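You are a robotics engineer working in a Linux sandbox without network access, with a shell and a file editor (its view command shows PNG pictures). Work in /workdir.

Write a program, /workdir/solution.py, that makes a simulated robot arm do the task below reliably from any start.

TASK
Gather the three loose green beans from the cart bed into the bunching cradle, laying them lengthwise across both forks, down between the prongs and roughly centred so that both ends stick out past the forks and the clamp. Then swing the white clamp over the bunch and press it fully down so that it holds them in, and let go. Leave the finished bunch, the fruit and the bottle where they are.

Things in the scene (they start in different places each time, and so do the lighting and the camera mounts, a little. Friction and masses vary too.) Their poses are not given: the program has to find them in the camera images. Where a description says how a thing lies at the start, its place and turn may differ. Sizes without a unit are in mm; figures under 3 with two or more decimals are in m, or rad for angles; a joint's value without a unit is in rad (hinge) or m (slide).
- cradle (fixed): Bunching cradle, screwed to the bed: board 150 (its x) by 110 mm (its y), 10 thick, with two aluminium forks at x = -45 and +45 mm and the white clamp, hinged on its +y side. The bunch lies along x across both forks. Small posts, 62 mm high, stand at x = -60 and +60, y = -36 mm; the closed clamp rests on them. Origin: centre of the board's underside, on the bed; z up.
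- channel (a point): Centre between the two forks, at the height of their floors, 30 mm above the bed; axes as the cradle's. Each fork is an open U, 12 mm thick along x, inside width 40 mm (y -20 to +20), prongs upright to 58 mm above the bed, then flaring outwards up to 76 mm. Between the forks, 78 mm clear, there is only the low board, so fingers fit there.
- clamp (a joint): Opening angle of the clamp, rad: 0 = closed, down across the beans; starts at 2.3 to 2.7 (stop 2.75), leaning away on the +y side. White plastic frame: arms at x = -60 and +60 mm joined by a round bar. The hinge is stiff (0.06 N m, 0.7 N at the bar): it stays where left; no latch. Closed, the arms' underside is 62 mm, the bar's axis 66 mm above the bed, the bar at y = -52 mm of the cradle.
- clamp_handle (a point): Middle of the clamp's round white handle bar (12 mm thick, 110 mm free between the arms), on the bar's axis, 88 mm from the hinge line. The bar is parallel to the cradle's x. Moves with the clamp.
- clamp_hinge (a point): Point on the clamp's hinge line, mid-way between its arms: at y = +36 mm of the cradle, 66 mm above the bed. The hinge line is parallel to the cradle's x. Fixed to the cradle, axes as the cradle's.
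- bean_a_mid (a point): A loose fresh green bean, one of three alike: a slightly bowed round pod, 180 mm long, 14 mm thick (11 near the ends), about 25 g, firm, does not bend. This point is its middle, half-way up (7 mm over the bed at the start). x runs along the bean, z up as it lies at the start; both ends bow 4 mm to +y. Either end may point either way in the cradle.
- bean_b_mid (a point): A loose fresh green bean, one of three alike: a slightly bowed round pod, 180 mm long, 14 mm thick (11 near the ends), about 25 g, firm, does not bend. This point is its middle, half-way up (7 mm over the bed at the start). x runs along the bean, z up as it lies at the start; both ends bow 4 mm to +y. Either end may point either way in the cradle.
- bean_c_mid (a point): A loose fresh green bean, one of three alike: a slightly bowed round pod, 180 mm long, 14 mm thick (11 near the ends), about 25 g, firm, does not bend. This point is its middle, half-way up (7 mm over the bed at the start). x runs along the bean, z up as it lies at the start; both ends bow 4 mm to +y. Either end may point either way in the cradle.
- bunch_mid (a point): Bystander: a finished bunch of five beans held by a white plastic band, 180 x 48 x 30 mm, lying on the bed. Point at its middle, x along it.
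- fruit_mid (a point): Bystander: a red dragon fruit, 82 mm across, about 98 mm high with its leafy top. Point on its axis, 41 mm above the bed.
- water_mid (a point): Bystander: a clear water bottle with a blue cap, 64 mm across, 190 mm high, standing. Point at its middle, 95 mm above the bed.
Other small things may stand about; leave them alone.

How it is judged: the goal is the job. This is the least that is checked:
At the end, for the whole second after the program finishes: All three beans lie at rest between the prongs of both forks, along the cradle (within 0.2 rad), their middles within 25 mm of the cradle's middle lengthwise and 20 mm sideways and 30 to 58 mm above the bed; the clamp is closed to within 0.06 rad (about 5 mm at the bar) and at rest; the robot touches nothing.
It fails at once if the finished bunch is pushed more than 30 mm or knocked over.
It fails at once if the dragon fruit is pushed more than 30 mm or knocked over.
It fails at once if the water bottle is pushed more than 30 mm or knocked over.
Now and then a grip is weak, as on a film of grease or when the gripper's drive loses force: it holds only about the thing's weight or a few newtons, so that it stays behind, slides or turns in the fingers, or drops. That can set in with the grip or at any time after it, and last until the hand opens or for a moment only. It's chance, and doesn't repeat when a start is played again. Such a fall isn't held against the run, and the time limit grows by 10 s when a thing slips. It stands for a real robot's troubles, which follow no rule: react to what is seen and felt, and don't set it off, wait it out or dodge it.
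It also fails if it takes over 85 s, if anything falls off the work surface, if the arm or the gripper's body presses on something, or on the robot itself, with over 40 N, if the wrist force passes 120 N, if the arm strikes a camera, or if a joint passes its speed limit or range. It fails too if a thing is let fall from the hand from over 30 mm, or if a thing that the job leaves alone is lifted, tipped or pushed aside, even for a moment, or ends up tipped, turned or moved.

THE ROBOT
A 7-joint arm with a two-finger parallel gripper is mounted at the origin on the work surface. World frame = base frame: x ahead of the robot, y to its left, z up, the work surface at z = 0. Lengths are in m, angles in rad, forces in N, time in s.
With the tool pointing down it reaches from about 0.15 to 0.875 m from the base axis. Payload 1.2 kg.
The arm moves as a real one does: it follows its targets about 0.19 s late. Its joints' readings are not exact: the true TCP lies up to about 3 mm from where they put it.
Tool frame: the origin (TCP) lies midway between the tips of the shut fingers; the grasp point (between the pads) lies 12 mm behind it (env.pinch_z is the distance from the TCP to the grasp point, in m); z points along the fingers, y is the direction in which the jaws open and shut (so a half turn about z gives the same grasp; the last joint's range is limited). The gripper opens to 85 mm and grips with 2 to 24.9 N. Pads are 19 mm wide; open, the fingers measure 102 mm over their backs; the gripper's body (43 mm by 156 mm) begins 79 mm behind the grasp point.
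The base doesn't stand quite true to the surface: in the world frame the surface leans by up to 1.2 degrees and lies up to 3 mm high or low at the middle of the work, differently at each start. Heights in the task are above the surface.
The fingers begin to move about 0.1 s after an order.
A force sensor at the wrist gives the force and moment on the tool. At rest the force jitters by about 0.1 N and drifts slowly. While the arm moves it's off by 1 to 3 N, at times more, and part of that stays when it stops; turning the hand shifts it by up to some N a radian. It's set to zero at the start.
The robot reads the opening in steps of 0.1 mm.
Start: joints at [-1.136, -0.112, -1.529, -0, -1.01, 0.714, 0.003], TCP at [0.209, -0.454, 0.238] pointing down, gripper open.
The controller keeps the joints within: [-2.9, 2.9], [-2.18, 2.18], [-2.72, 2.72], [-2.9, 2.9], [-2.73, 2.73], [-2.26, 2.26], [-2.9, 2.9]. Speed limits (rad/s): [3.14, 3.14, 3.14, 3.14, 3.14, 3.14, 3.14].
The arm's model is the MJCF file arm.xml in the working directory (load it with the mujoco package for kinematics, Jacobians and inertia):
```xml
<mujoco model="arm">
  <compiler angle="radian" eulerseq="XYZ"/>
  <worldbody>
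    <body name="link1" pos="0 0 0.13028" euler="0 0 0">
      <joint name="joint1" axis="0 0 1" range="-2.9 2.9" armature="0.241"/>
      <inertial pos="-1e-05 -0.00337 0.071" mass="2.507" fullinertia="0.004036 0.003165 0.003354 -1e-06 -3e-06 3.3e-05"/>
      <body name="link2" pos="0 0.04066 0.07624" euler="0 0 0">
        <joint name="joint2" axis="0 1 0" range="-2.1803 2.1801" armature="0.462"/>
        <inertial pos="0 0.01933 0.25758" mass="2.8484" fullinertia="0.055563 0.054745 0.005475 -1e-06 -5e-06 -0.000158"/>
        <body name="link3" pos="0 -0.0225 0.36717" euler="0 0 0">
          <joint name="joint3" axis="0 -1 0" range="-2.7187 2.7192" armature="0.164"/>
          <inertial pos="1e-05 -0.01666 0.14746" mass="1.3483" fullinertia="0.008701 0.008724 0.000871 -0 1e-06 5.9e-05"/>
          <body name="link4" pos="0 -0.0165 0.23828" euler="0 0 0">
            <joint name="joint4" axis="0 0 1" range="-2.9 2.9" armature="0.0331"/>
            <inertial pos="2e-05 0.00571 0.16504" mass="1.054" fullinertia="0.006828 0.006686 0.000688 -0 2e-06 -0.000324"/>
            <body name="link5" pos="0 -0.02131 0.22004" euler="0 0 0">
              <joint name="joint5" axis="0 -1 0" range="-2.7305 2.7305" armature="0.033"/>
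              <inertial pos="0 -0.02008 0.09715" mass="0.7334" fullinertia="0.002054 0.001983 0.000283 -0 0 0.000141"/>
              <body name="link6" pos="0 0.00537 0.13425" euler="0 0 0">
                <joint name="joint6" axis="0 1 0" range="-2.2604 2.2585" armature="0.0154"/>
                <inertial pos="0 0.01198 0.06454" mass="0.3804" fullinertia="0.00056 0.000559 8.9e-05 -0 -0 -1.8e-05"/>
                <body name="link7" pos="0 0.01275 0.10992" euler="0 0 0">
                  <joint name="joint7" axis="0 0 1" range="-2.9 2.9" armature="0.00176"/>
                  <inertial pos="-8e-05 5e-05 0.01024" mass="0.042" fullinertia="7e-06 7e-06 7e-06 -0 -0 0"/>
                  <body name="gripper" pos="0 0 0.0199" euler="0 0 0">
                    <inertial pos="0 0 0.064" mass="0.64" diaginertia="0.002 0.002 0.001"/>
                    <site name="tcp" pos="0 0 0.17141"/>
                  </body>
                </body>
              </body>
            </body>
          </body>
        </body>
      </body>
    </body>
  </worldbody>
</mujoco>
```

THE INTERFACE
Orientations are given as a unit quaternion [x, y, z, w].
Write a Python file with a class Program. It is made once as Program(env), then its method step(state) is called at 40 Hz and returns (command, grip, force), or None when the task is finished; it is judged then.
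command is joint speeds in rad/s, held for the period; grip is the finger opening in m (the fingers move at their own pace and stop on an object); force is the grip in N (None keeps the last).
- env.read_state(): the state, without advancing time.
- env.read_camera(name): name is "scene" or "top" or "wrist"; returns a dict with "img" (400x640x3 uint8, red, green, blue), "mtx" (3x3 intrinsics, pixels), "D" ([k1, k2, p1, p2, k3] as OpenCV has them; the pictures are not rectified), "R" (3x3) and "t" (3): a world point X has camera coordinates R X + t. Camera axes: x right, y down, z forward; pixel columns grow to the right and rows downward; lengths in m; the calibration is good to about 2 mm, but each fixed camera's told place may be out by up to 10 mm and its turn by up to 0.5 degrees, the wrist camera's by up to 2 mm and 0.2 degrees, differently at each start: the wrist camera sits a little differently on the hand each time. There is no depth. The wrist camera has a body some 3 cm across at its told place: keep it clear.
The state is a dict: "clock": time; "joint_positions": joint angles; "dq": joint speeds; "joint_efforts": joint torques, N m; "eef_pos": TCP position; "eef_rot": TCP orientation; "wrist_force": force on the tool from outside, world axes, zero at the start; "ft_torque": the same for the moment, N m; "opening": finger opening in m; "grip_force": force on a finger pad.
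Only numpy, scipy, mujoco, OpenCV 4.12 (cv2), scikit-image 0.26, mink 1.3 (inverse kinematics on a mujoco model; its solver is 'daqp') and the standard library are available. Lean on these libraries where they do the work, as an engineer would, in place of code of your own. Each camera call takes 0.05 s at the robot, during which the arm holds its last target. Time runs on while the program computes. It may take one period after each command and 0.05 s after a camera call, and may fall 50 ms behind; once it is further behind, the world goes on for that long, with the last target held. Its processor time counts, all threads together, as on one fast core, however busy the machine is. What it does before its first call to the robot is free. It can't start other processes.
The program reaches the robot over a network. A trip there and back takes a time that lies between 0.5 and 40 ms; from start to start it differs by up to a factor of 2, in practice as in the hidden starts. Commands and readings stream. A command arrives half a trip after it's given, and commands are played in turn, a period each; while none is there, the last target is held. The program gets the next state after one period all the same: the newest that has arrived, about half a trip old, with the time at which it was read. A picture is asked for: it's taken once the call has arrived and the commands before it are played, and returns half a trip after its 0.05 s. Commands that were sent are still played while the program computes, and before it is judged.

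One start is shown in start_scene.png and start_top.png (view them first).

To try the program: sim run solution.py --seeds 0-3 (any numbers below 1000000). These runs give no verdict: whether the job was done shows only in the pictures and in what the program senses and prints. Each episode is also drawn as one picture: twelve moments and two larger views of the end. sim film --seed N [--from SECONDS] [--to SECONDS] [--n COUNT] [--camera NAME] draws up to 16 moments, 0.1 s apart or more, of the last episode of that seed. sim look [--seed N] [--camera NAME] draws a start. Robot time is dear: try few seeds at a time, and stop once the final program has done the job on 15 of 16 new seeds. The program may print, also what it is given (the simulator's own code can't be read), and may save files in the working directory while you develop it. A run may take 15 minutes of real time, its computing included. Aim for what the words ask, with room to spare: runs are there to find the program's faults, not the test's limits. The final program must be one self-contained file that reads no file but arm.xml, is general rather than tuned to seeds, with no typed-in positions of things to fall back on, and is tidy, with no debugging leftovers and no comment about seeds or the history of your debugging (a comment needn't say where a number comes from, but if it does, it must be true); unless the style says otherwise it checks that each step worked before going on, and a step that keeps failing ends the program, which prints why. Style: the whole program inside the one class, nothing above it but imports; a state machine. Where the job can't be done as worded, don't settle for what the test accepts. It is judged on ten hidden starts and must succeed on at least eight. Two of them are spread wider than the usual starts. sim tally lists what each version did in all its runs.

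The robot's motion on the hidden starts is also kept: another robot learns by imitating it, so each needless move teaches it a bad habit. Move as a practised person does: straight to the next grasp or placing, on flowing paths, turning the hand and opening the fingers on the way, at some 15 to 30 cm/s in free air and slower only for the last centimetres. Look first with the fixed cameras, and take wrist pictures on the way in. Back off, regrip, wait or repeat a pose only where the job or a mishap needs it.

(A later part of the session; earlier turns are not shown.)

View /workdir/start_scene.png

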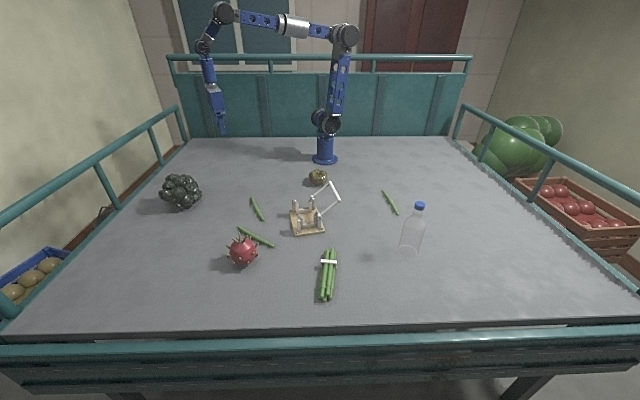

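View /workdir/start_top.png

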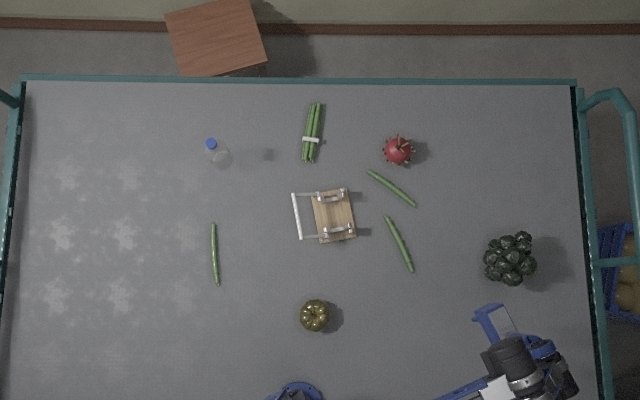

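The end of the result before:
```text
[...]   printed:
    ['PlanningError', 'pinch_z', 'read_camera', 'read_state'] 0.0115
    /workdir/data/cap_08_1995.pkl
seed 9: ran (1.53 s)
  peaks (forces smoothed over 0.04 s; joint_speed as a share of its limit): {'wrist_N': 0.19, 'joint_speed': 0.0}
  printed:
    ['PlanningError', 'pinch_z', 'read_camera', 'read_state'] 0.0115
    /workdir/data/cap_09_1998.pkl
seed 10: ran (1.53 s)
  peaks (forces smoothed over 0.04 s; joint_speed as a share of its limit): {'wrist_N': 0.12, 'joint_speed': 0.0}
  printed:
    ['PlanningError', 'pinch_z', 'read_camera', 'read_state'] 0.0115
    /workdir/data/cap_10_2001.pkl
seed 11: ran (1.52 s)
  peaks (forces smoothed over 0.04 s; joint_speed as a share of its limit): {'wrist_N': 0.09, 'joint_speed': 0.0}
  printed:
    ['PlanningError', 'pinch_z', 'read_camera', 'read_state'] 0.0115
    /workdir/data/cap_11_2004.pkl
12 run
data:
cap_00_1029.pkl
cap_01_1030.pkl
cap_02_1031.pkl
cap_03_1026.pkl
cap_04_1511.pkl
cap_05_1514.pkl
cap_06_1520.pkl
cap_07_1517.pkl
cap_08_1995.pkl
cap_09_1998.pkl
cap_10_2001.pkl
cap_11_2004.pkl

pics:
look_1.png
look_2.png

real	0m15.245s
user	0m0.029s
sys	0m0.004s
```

```bash
cd /workdir/data; for p in 0:03 1:00 2:01 3:02 4:04 5:05 6:07 7:06 8:08 9:09 10:10 11:11; do mv cap_${p#*:}_*.pkl s${p%:*}.pkl; done; cd ..; cat > dev/m.py <<'E'
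import pickle, numpy as np, cv2
from scipy.spatial.transform import Rotation as Ro
np.set_printoptions(precision=4,suppress=True)
D=[pickle.load(open(f'data/s{i}.pkl','rb')) for i in range(12)]
for d in D[:3]:
    for n in ('top','scene','wrist'):
        c=d[n]; R=np.array(c['R']); print(n,list(c), c['mtx'].ravel(), c['D'], -R.T@c['t'], R.ravel())
    st=d['st']; print(st)
    Rt=Ro.from_quat(st['eef_rot']).as_matrix(); print(Rt.T@(-R.T@c['t']-st['eef_pos']), '\n',Rt.T@R.T)
for n in ('top','scene'):
    im=np.vstack([np.hstack([D[r*3+c][n]['img'] for c in range(3)]) for r in range(4)])
    cv2.imwrite(f'pics/m_{n}.png',im[...,::-1])
E
python dev/m.py
```

View /workdir/pics/m_top.png

View /workdir/pics/m_scene.png

```text
top ['img', 'mtx', 'D', 'R', 't'] [506.0362   0.     321.6649   0.     506.0362 201.2047   0.       0.
   1.    ] [0.055 0.    0.    0.    0.   ] [ 0.3262 -0.0714  1.4611] [-0.0101 -0.9999 -0.0103 -0.9842  0.0118 -0.1766  0.1767  0.0084 -0.9842]
scene ['img', 'mtx', 'D', 'R', 't'] [265.409    0.     319.3504   0.     265.409  202.7597   0.       0.
   1.    ] [-0.0089  0.      0.      0.      0.    ] [ 1.3091 -0.0705  0.6535] [ 0.0197  0.9996  0.0198  0.5911  0.0043 -0.8066 -0.8063  0.0276 -0.5908]
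wrist ['img', 'mtx', 'D', 'R', 't'] [374.099    0.     316.3728   0.     374.099  195.0199   0.       0.
   1.    ] [-0.0167  0.      0.      0.      0.    ] [ 0.2442 -0.5286  0.3875] [-0.9073 -0.4205  0.0001 -0.3994  0.8618  0.3128 -0.1317  0.2837 -0.9498]
{'clock': 0.0, 'joint_positions': array([-1.1329, -0.1079, -1.5295,  0.0001, -1.0157,  0.7113,  0.0034]), 'dq': array([-0.003 , -0.0014, -0.0019, -0.    ,  0.0018,  0.0044,  0.0004]), 'joint_efforts': array([ -0.0733, -12.6329,  18.0555,  -0.5472,   1.2965,   0.0092,
         0.0064]), 'eef_pos': array([ 0.21  , -0.4521,  0.2362]), 'eef_rot': array([ 0.5381,  0.8429,  0.0019, -0.0029]), 'wrist_force': array([0., 0., 0.]), 'ft_torque': array([-0.0037, -0.0024, -0.0056]), 'grip_force': 0.0, 'opening': 0.084632}
[-0.0827 -0.0012 -0.1519] 
 [[ 0.0005  0.952   0.3062]
 [-1.      0.0005 -0.0001]
 [-0.0002 -0.3062  0.952 ]]
top ['img', 'mtx', 'D', 'R', 't'] [506.0362   0.     321.6649   0.     506.0362 201.2047   0.       0.
   1.    ] [0.055 0.    0.    0.    0.   ] [ 0.3278 -0.0415  1.4803] [-0.0198 -0.9998 -0.0064 -0.9856  0.0206 -0.1677  0.1678  0.003  -0.9858]
scene ['img', 'mtx', 'D', 'R', 't'] [265.409    0.     319.3504   0.     265.409  202.7597   0.       0.
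   1.    ] [-0.0089  0.      0.      0.      0.    ] [ 1.3233 -0.0828  0.5964] [ 0.0567  0.9984  0.0079  0.5549 -0.025  -0.8315 -0.83    0.0516 -0.5554]
wrist ['img', 'mtx', 'D', 'R', 't'] [374.099    0.     316.3728   0.     374.099  195.0199   0.       0.
   1.    ] [-0.0167  0.      0.      0.      0.    ] [ 0.2414 -0.529   0.3847] [-0.9094 -0.4159 -0.0026 -0.3951  0.8621  0.3172 -0.1296  0.2895 -0.9484]
{'clock': 0.0, 'joint_positions': array([-1.1389, -0.1078, -1.5338,  0.0028, -1.0155,  0.7111,  0.003 ]), 'dq': array([-0.0064,  0.0012,  0.0018, -0.0014, -0.0076, -0.0046,  0.0036]), 'joint_efforts': array([  0.2114, -12.7836,  15.2603,  -0.2268,   1.2826,   0.0361,
         0.0063]), 'eef_pos': array([ 0.2078, -0.4517,  0.2338]), 'eef_rot': array([ 0.5403,  0.8415,  0.0041, -0.0039]), 'wrist_force': array([0., 0., 0.]), 'ft_torque': array([ 0.0055, -0.0126,  0.0037]), 'grip_force': 0.0, 'opening': 0.084632}
[-0.0826 -0.0011 -0.1519] 
 [[ 0.0004  0.9518  0.3067]
 [-1.      0.0004  0.    ]
 [-0.0001 -0.3067  0.9518]]
top ['img', 'mtx', 'D', 'R', 't'] [506.0362   0.     321.6649   0.     506.0362 201.2047   0.       0.
   1.    ] [0.055 0.    0.    0.    0.   ] [ 0.313  -0.0486  1.4848] [ 0.0137 -0.9999  0.0086 -0.9824 -0.0151 -0.186   0.1861 -0.0059 -0.9825]
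scene ['img', 'mtx', 'D', 'R', 't'] [265.409    0.     319.3504   0.     265.409  202.7597   0.       0.
   1.    ] [-0.0089  0.      0.      0.      0.    ] [ 1.3246 -0.0626  0.635 ] [ 0.009   1.     -0.0017  0.5878 -0.0067 -0.809  -0.809   0.0063 -0.5878]
wrist ['img', 'mtx', 'D', 'R', 't'] [374.099    0.     316.3728   0.     374.099  195.0199   0.       0.
   1.    ] [-0.0167  0.      0.      0.      0.    ] [ 0.2446 -0.5276  0.3848] [-0.9071 -0.4209 -0.0026 -0.4     0.86    0.3169 -0.1311  0.2885 -0.9484]
{'clock': 0.0, 'joint_positions': array([-1.133 , -0.1078, -1.5338,  0.0029, -1.0158,  0.7116,  0.0033]), 'dq': array([ 0.0084,  0.0034,  0.0003, -0.0029, -0.0034, -0.0185,  0.0001]), 'joint_efforts': array([ -0.1703, -12.6956,  15.2605,  -0.3305,   1.2879,   0.0182,
        -0.0011]), 'eef_pos': array([ 0.2104, -0.4502,  0.2338]), 'eef_rot': array([ 0.5379,  0.843 ,  0.0044, -0.0042]), 'wrist_force': array([0., 0., 0.]), 'ft_torque': array([ 0.0014,  0.0072, -0.0039]), 'grip_force': 0.0, 'opening': 0.084632}
[-0.0828 -0.0012 -0.152 ] 
 [[ 0.0004  0.9521  0.3057]
 [-1.      0.0005 -0.0001]
 [-0.0002 -0.3057  0.9521]]
```

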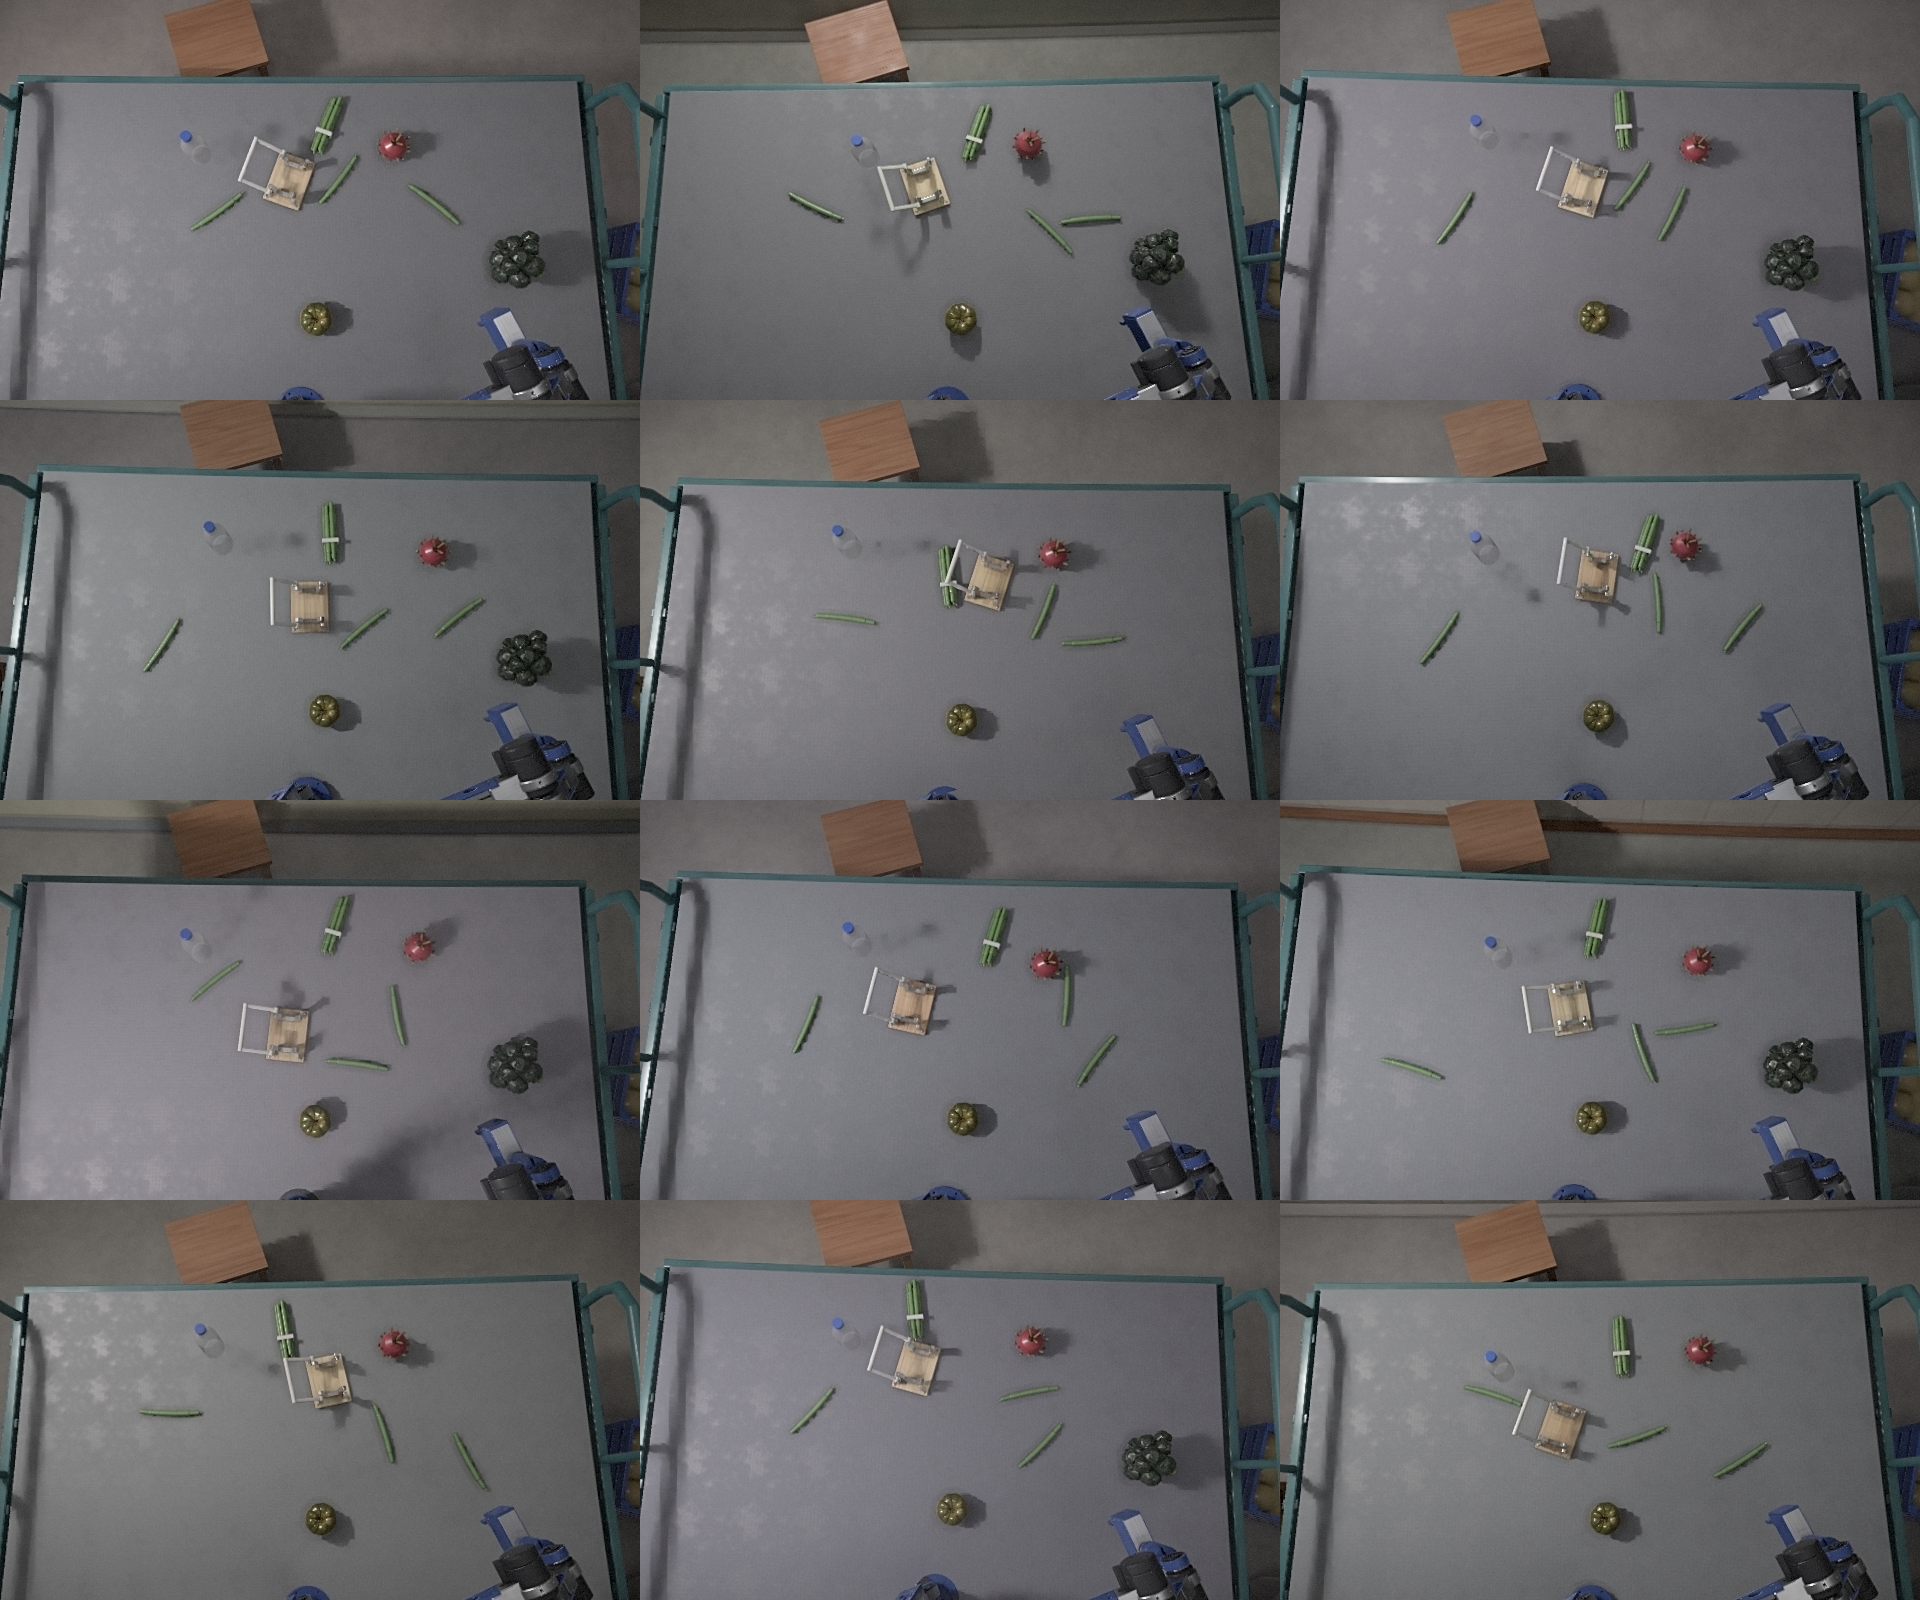

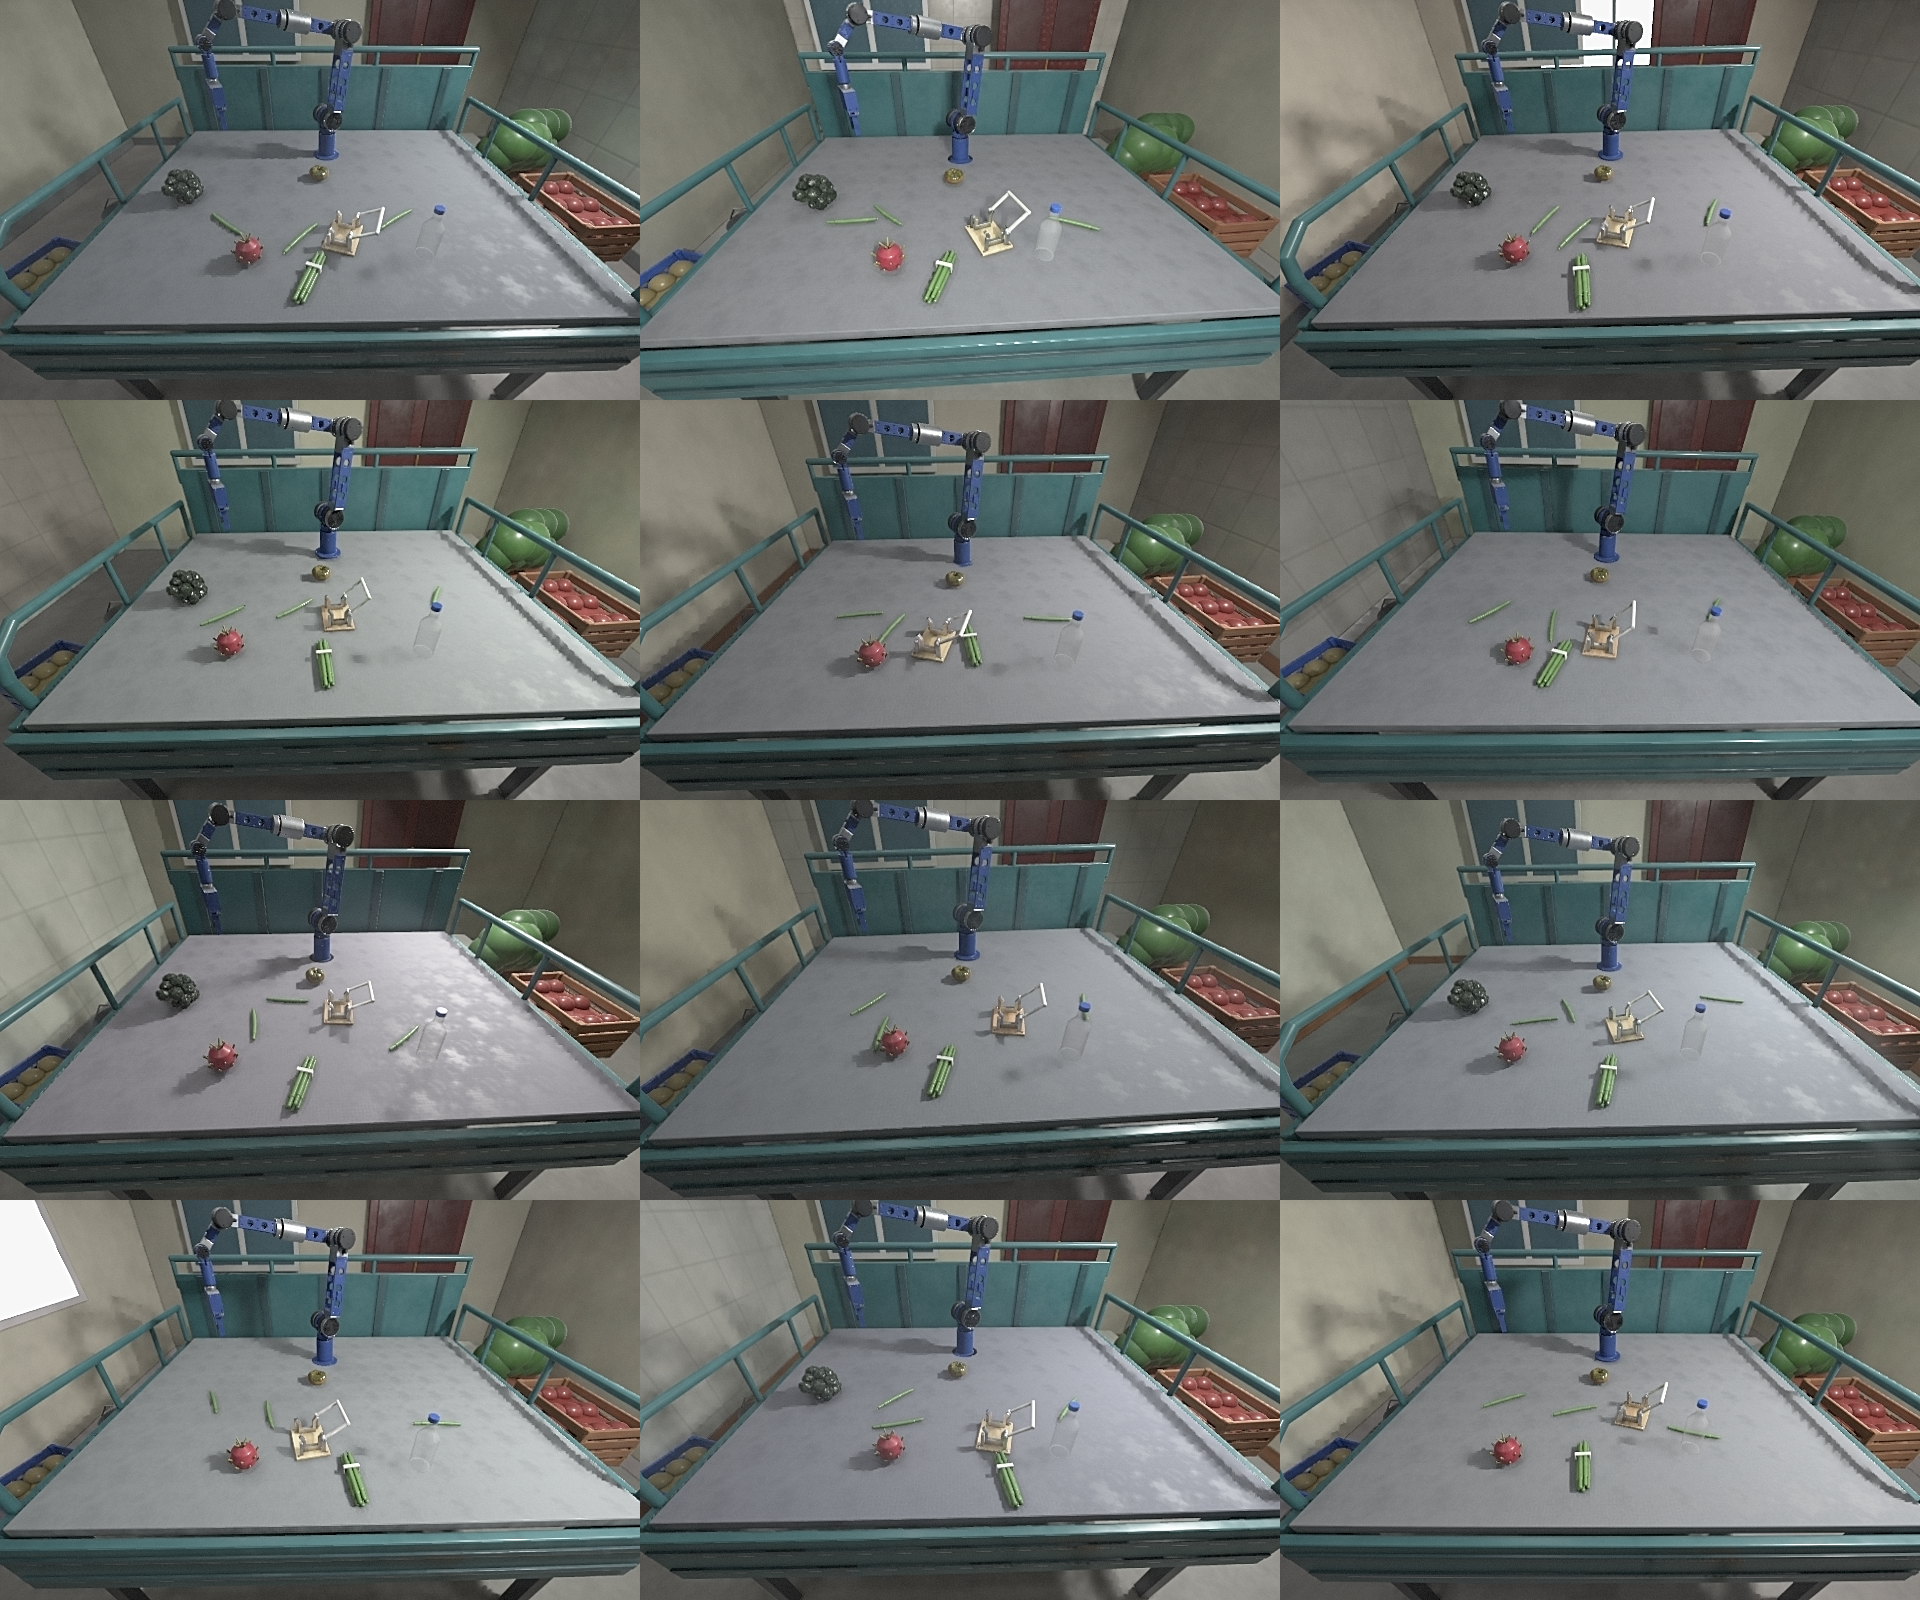

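```bash
cd /workdir; cat > dev/m2.py <<'E'
import pickle, numpy as np, cv2
D=[pickle.load(open(f'data/s{i}.pkl','rb')) for i in range(12)]
rows=[]
for i in (1,4,6,11):
    im=D[i]['top']['img'][80:350,150:550]
    lab=cv2.cvtColor(cv2.GaussianBlur(im,(0,0),.7),cv2.COLOR_RGB2LAB).astype(float)
    med=np.median(lab.reshape(-1,3),0); print(med)
    a=np.clip(128+(lab[...,1]-med[1])*5,0,255).astype('u1'); b=np.clip(128+(lab[...,2]-med[2])*5,0,255).astype('u1')
    rows.append(np.hstack([im[...,::-1],cv2.cvtColor(a,8),cv2.cvtColor(b,8)]))
cv2.imwrite('pics/a.png',cv2.resize(np.vstack(rows),None,fx=1.5,fy=1.5,interpolation=cv2.INTER_CUBIC))
z=[cv2.resize(D[1]['scene']['img'][170:280,300:440],None,fx=6,fy=6,interpolation=cv2.INTER_CUBIC),cv2.resize(D[3]['top']['img'][150:260,230:370],None,fx=6,fy=6,interpolation=cv2.INTER_CUBIC)]
z2=[cv2.resize(D[1]['scene']['img'][30:140,150:290],None,fx=6,fy=6,interpolation=cv2.INTER_CUBIC),cv2.resize(D[3]['top']['img'][290:400,460:600],None,fx=6,fy=6,interpolation=cv2.INTER_CUBIC)]
cv2.imwrite('pics/b.png',np.vstack([np.hstack(z),np.hstack(z2)])[...,::-1])
E
python dev/m2.py
```

View /workdir/pics/a.png

View /workdir/pics/b.png

```text
[120. 128. 127.]
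[117. 129. 126.]
[123. 130. 125.]
[117. 128. 127.]
```

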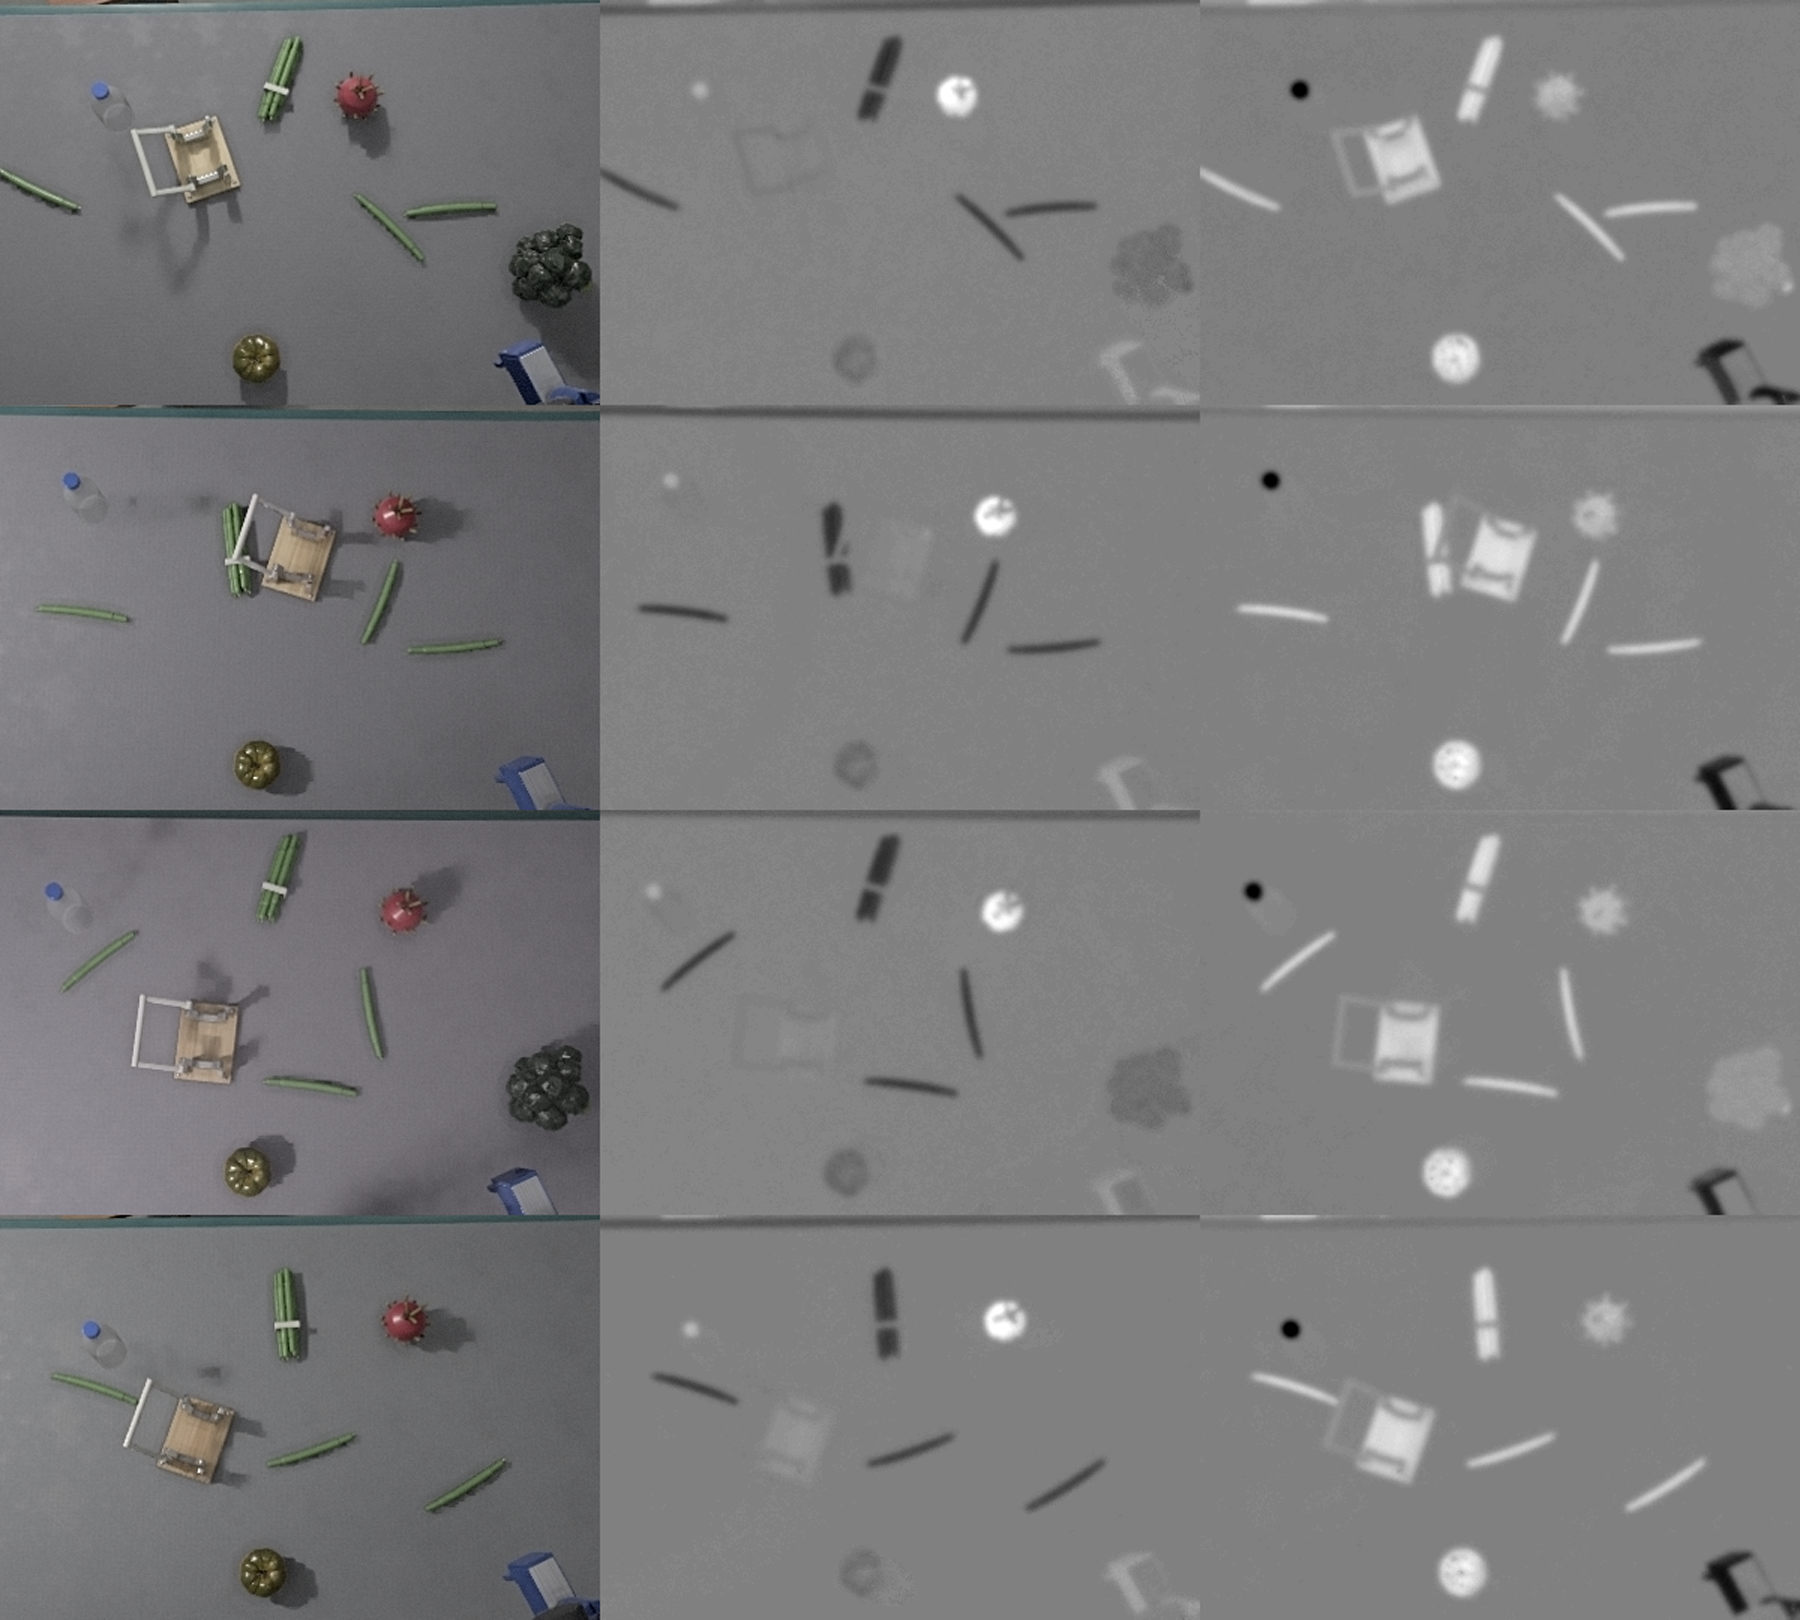

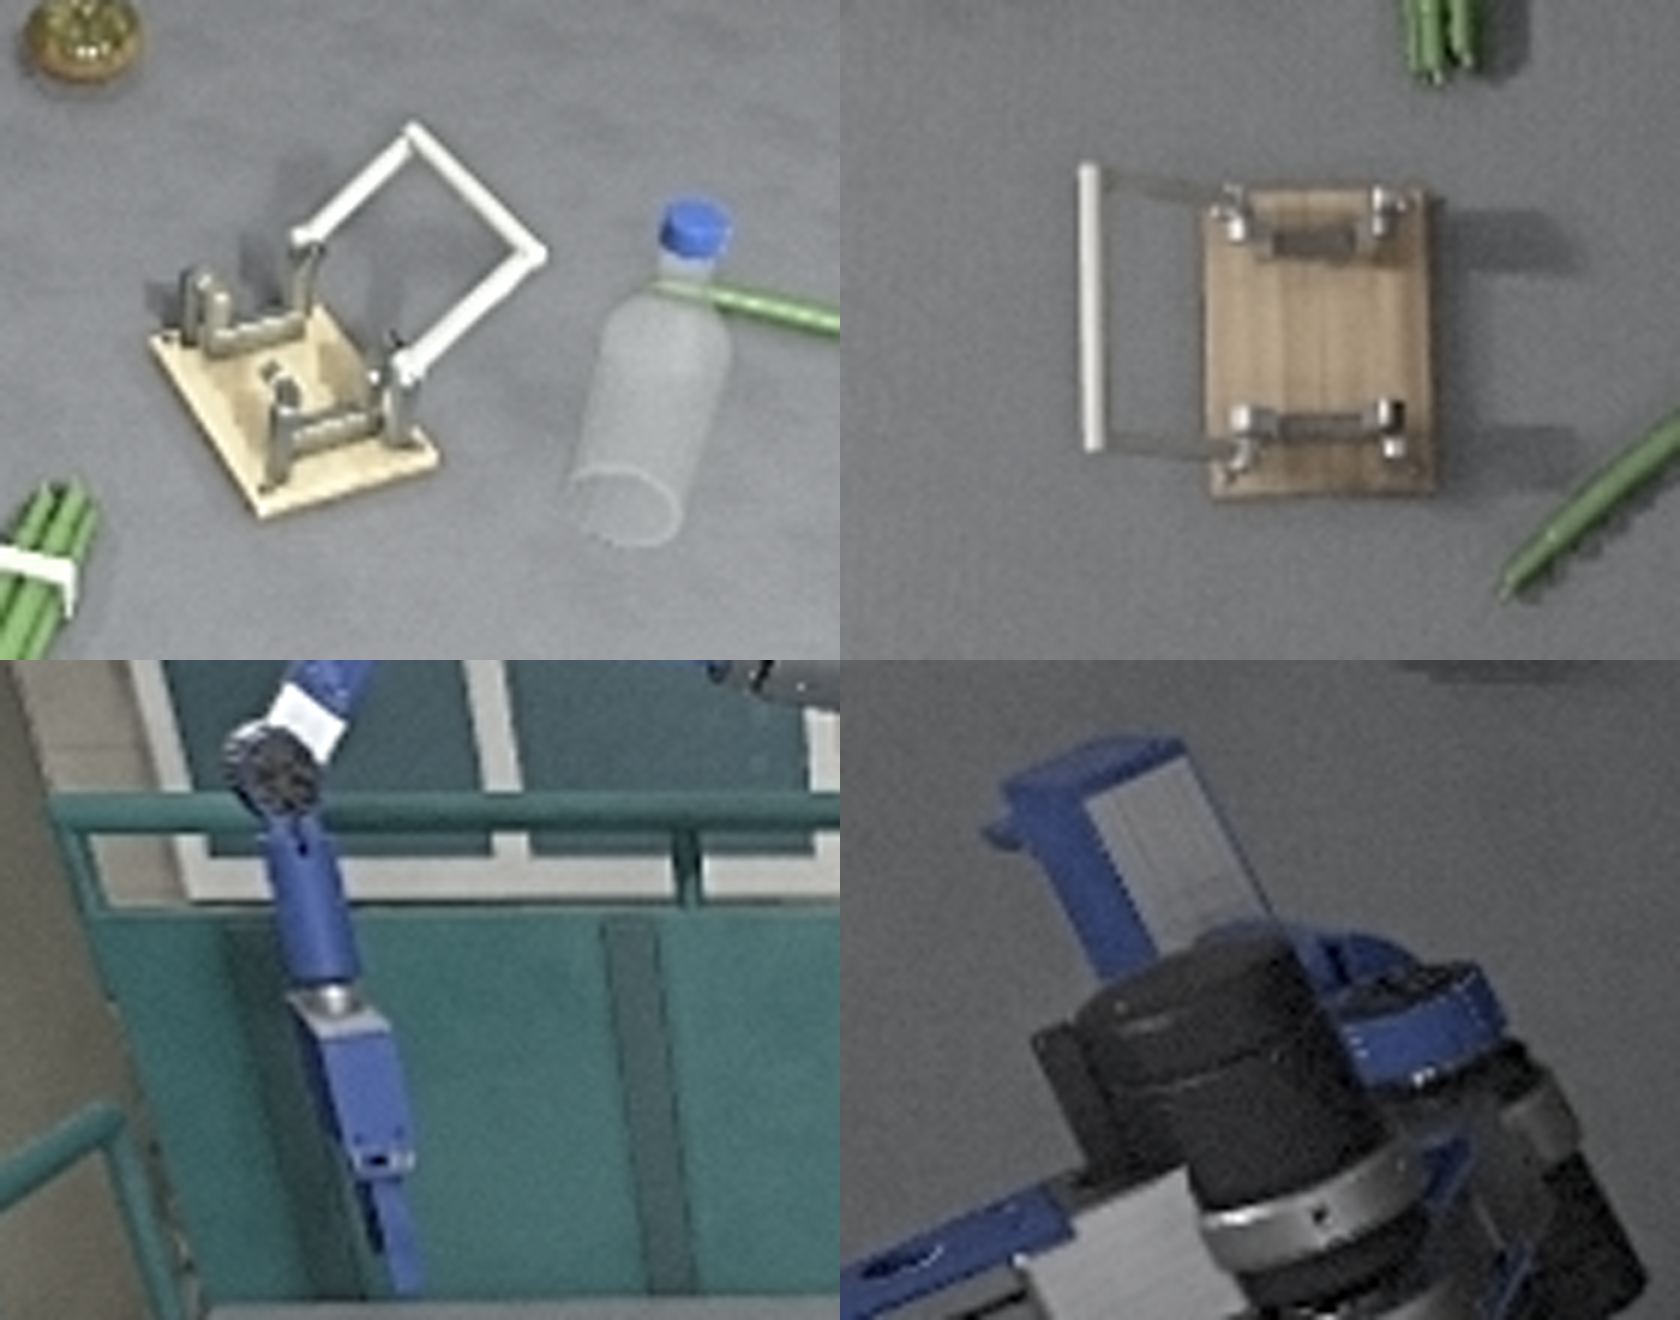

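```bash
cd /workdir; cat > dev/probe.py <<'E'
import numpy as np, pickle, os, cv2, mujoco, mink
from scipy.spatial.transform import Rotation as Ro, Slerp
def down(yaw): return Ro.from_euler('z',yaw)*Ro.from_euler('x',np.pi)
def back(c,uv,z):
    n=cv2.undistortPoints(np.array(uv,float).reshape(-1,1,2),c['mtx'],np.array(c['D'])).reshape(-1,2)
    d=np.c_[n,np.ones(len(n))]@c['R']; o=-c['R'].T@c['t']
    return o+d*((z-o[2])/d[:,2])[:,None]
class Program:
    def __init__(s, env):
        s.env=env; s.m=mujoco.MjModel.from_xml_path('arm.xml'); s.c=mink.Configuration(s.m)
        s.ft=mink.FrameTask('tcp','site',1,0.3,lm_damping=0); s.pt=mink.PostureTask(s.m,cost=[0,0,0,3e-3,0,0,0]); s.pt.set_target(np.zeros(7))
        s.g=None; s.log=[]; s.pics=[]; s.grip=.04; s.f=10
    def step(s, st):
        s.st=st
        if s.g is None:
            s.c.update(st['joint_positions']); s.p=st['eef_pos'].copy(); s.R=Ro.from_quat(st['eef_rot']); s.g=s.run()
        try: next(s.g)
        except StopIteration:
            pickle.dump((s.log,s.pics),open('data/probe_%d.pkl'%os.getpid(),'wb')); print(os.getpid()); return None
        s.ft.set_target(mink.SE3.from_rotation_and_translation(mink.SO3.from_matrix(s.R.as_matrix()),s.p))
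        v=mink.solve_ik(s.c,[s.ft,s.pt],.025,'daqp',1e-7); v/=max(1,abs(v).max()/2.5); s.c.integrate_inplace(v,.025)
        s.log.append(dict(st,qc=s.c.q.copy(),pc=s.p.copy(),grip=s.grip))
        return v,s.grip,s.f
    def pic(s,tag,n='wrist'):
        c=s.env.read_camera(n); c['tag']=tag; c['st']=s.st; c['st2']=s.env.read_state(); c['k']=len(s.log); s.pics.append(c); return c
    def move(s,p,R,T,pics=(),tag=''):
        p0=s.p; sl=Slerp([0,1],Ro.concatenate([s.R,R])); n=int(T*40)
        for i in range(1,n+1):
            u=i/n; u=u**3*(10-15*u+6*u*u); s.p=p0+(np.array(p)-p0)*u; s.R=sl(u)
            yield
            if i in pics: s.pic(tag+'mv')
    def wait(s,T):
        for i in range(int(T*40)): yield
    def run(s):
        c=s.pic('top','top'); s.pic('scene','scene')
        lab=cv2.cvtColor(cv2.GaussianBlur(c['img'],(0,0),.7),cv2.COLOR_RGB2LAB).astype(float); lab-=np.median(lab[100:380,60:570].reshape(-1,3),0)
        beans=[]
        for m,kind in (((lab[...,1]<-7)&(lab[...,2]>5),0),((lab[...,1]>-4)&(lab[...,1]<9)&(lab[...,2]>9),1)):
            n,l,stt,ce=cv2.connectedComponentsWithStats(m.astype('u1'))
            for i in range(1,n):
                if stt[i,4]<100: continue
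                P=back(c,np.argwhere(l==i)[:,::-1],.008)[:,:2]
                (cx,cy),(w,h),a=cv2.minAreaRect(P.astype('f4')); a=np.radians(a)
                if w<h: w,h,a=h,w,a+np.pi/2
                a=(a+np.pi/2)%np.pi-np.pi/2
                if kind==0 and .16<w<.2 and h<.03: beans.append((cx,cy,a))
                if kind==1 and .13<w<.18 and .09<h<.13: cr=(cx,cy,a)
        print(beans,cr)
        b=min(beans,key=lambda b:b[1]); az=np.arctan2(b[1],b[0])
        yaw=az+np.pi+((b[2]-az+np.pi/2)%np.pi-np.pi/2)
        yield from s.move([b[0],b[1],.15],down(yaw),1.5,(30,40,50),'bean')
        yield from s.wait(.5); s.pic('bean15')
        yield from s.move([b[0],b[1],.07],down(yaw),.7,(10,20),'bean')
        yield from s.wait(.5); s.pic('bean07'); s.grip=.06
        yield from s.move([b[0],b[1],.025],down(yaw),.6)
        yield from s.wait(.5); s.pic('bean025'); f0=s.st['wrist_force'][2]
        while s.st['wrist_force'][2]-f0<5 and s.p[2]>-.02:
            s.p=s.p-[0,0,.0003]; yield
        yield from s.wait(.5); s.pic('touch'); print('touch',s.st['eef_pos'],s.p,s.st['wrist_force'])
        yield from s.move(s.p+[0,0,.005],s.R,.4)
        yield from s.wait(.3)
        s.grip=0; yield from s.wait(1.2); s.pic('held'); print(s.st['opening'],s.st['grip_force'])
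        yield from s.move(s.p+[0,0,.18],s.R,1)
        yield from s.move([cr[0],cr[1],.19],down(cr[2]+np.pi),1.5,(30,40,50),'cr')
        yield from s.wait(.5); s.pic('cr19')
        yield from s.move([cr[0],cr[1],.12],down(cr[2]+np.pi),.7,(15,),'cr')
        yield from s.wait(.5); s.pic('cr12'); s.pic('scene','scene'); s.pic('top','top')
        yield from s.move([cr[0],cr[1],.085],down(cr[2]+np.pi),.7)
        yield from s.wait(.5); s.pic('cr085')
E
sim run dev/probe.py --seeds 3; ls data pics
```

```text
seed 3: stopped at 0.14 s: the program stopped with an error, or used up its computing time (0.14 s)
  peaks (forces smoothed over 0.04 s; joint_speed as a share of its limit): {'wrist_N': 0.29, 'joint_speed': 0.0}
  printed:
    Traceback (most recent call last):
      File "/workdir/dev/probe.py", line 17, in step
        try: next(s.g)
             ~~~~^^^^^
      File "/workdir/dev/probe.py", line 48, in run
        print(beans,cr)
                    ^^
    UnboundLocalError: cannot access local variable 'cr' where it is not associated with a value
1 run
data:
s0.pkl
s1.pkl
s10.pkl
s11.pkl
s2.pkl
s3.pkl
s4.pkl
s5.pkl
s6.pkl
s7.pkl
s8.pkl
s9.pkl

pics:
a.png
b.png
look_1.png
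look_2.png
m_scene.png
m_top.png
```

```bash
cd /workdir; python - <<'E'
s=open('dev/probe.py').read()
s=s.replace("n,l,stt,ce=cv2","m=cv2.morphologyEx(cv2.morphologyEx(m.astype('u1'),cv2.MORPH_CLOSE,np.ones((9,9))),cv2.MORPH_OPEN,np.ones((9,9))) if kind else m\n            n,l,stt,ce=cv2").replace("(lab[...,2]>9)","(lab[...,2]>7)")
open('dev/probe.py','w').write(s)
import sys,pickle; sys.path.insert(0,'dev'); import probe
for i in range(12):
    d=pickle.load(open(f'data/s{i}.pkl','rb'))
    class E:
        def read_camera(s,n): return d[n]
        def read_state(s): return d['st']
    try: probe.Program(E()).step(d['st'])
    except Exception as e: print(i,e)
E
```

```text
[(0.6509172320365906, -0.10971679538488388, np.float64(-0.6655989909745141)), (0.5766626000404358, -0.3865206241607666, np.float64(0.866250469090736)), (0.5594072341918945, 0.2443995326757431, np.float64(-0.9441107132993203))] (0.6497853398323059, 0.03707210347056389, np.float64(-0.32158549005866544))
[(0.5710024237632751, 0.39618006348609924, np.float64(1.0997580313655377)), (0.4878455698490143, -0.2931869328022003, np.float64(0.7652858376871152)), (0.5203225016593933, -0.4114154875278473, np.float64(-1.506192025168831))] (0.6276949048042297, 0.07286354154348373, np.float64(0.3128307141596798))
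[(0.639609694480896, -0.1498614251613617, np.float64(-0.6101293402097987)), (0.5583473443984985, -0.2675330638885498, np.float64(-0.4515347017651905)), (0.5367006659507751, 0.36987051367759705, np.float64(-0.5235590279190294))] (0.6310926675796509, -0.0002727508544921875, np.float64(-0.28385262531193156))
[(0.5270980596542358, -0.43234553933143616, np.float64(-0.8868958930722757)), (0.48900142312049866, -0.15842905640602112, np.float64(-0.8556900366831632)), (0.4238852262496948, 0.42220214009284973, np.float64(-0.5125605055121385))] (0.5485066175460815, -0.0007962174713611603, np.float64(0.03396133138107116))
[(0.5531520247459412, -0.27980566024780273, np.float64(-0.38966574121712405)), (0.5309345722198486, 0.30463242530822754, np.float64(1.4598120178430434)), (0.46647560596466064, -0.41738244891166687, np.float64(-1.4718335020365259))] (0.6427643895149231, -0.11806760728359222, np.float64(-0.3083650257752941))
[(0.5691910982131958, -0.2200368046760559, np.float64(0.028613676864462256)), (0.4927336871623993, -0.4596410393714905, np.float64(-0.709692083615602)), (0.4764697849750519, 0.410081684589386, np.float64(-0.6056276658611832))] (0.6507025361061096, -0.04369868338108063, np.float64(-0.14489167595074193))
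[(0.6474694609642029, 0.2541276216506958, np.float64(-0.8735245607131512)), (0.548518717288971, -0.28107181191444397, np.float64(0.1735040628465514)), (0.40780049562454224, -0.16734538972377777, np.float64(1.4452284145557153))] (0.4880076050758362, 0.03578291833400726, np.float64(-0.0854603067484252))
[(0.60734623670578, -0.3378394842147827, np.float64(-0.055670852585071096)), (0.5033690333366394, 0.4151853919029236, np.float64(-0.30924599946389186)), (0.4263917803764343, -0.4162663519382477, np.float64(-0.6305008580732245))] (0.5649152994155884, 0.11098159104585648, np.float64(-0.1840982008866705))
[(0.5063720941543579, -0.31288737058639526, np.float64(-1.399713193892525)), (0.4352647662162781, -0.18916955590248108, np.float64(0.3475217495988381)), (0.3795638978481293, 0.46261778473854065, np.float64(1.2817480073542744))] (0.5614941120147705, 0.023368410766124725, np.float64(0.21000889408037837))
[(0.49946725368499756, -0.23033343255519867, np.float64(0.25393277612370513)), (0.5750523805618286, 0.3978836238384247, np.float64(1.5161551854453048)), (0.4110112190246582, -0.4686110019683838, np.float64(0.42636030603386255))] (0.6614957451820374, -0.07081213593482971, np.float64(0.1866938508431164))
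[(0.5913283228874207, -0.2580682039260864, np.float64(-1.3489901950071985)), (0.5203843116760254, 0.3780141770839691, np.float64(-0.7061268432852863)), (0.4335840940475464, -0.29257020354270935, np.float64(-0.7721728388450875))] (0.6592560410499573, 0.07869713753461838, np.float64(-0.25745137784543104))
[(0.5957980155944824, 0.2843543589115143, np.float64(1.2551591401889777)), (0.4645872712135315, -0.13795512914657593, np.float64(-1.2538925407745358)), (0.39653143286705017, -0.43562641739845276, np.float64(-1.027846390215323))] (0.4923126995563507, 0.08681721240282059, np.float64(-0.31761058897366734))
```

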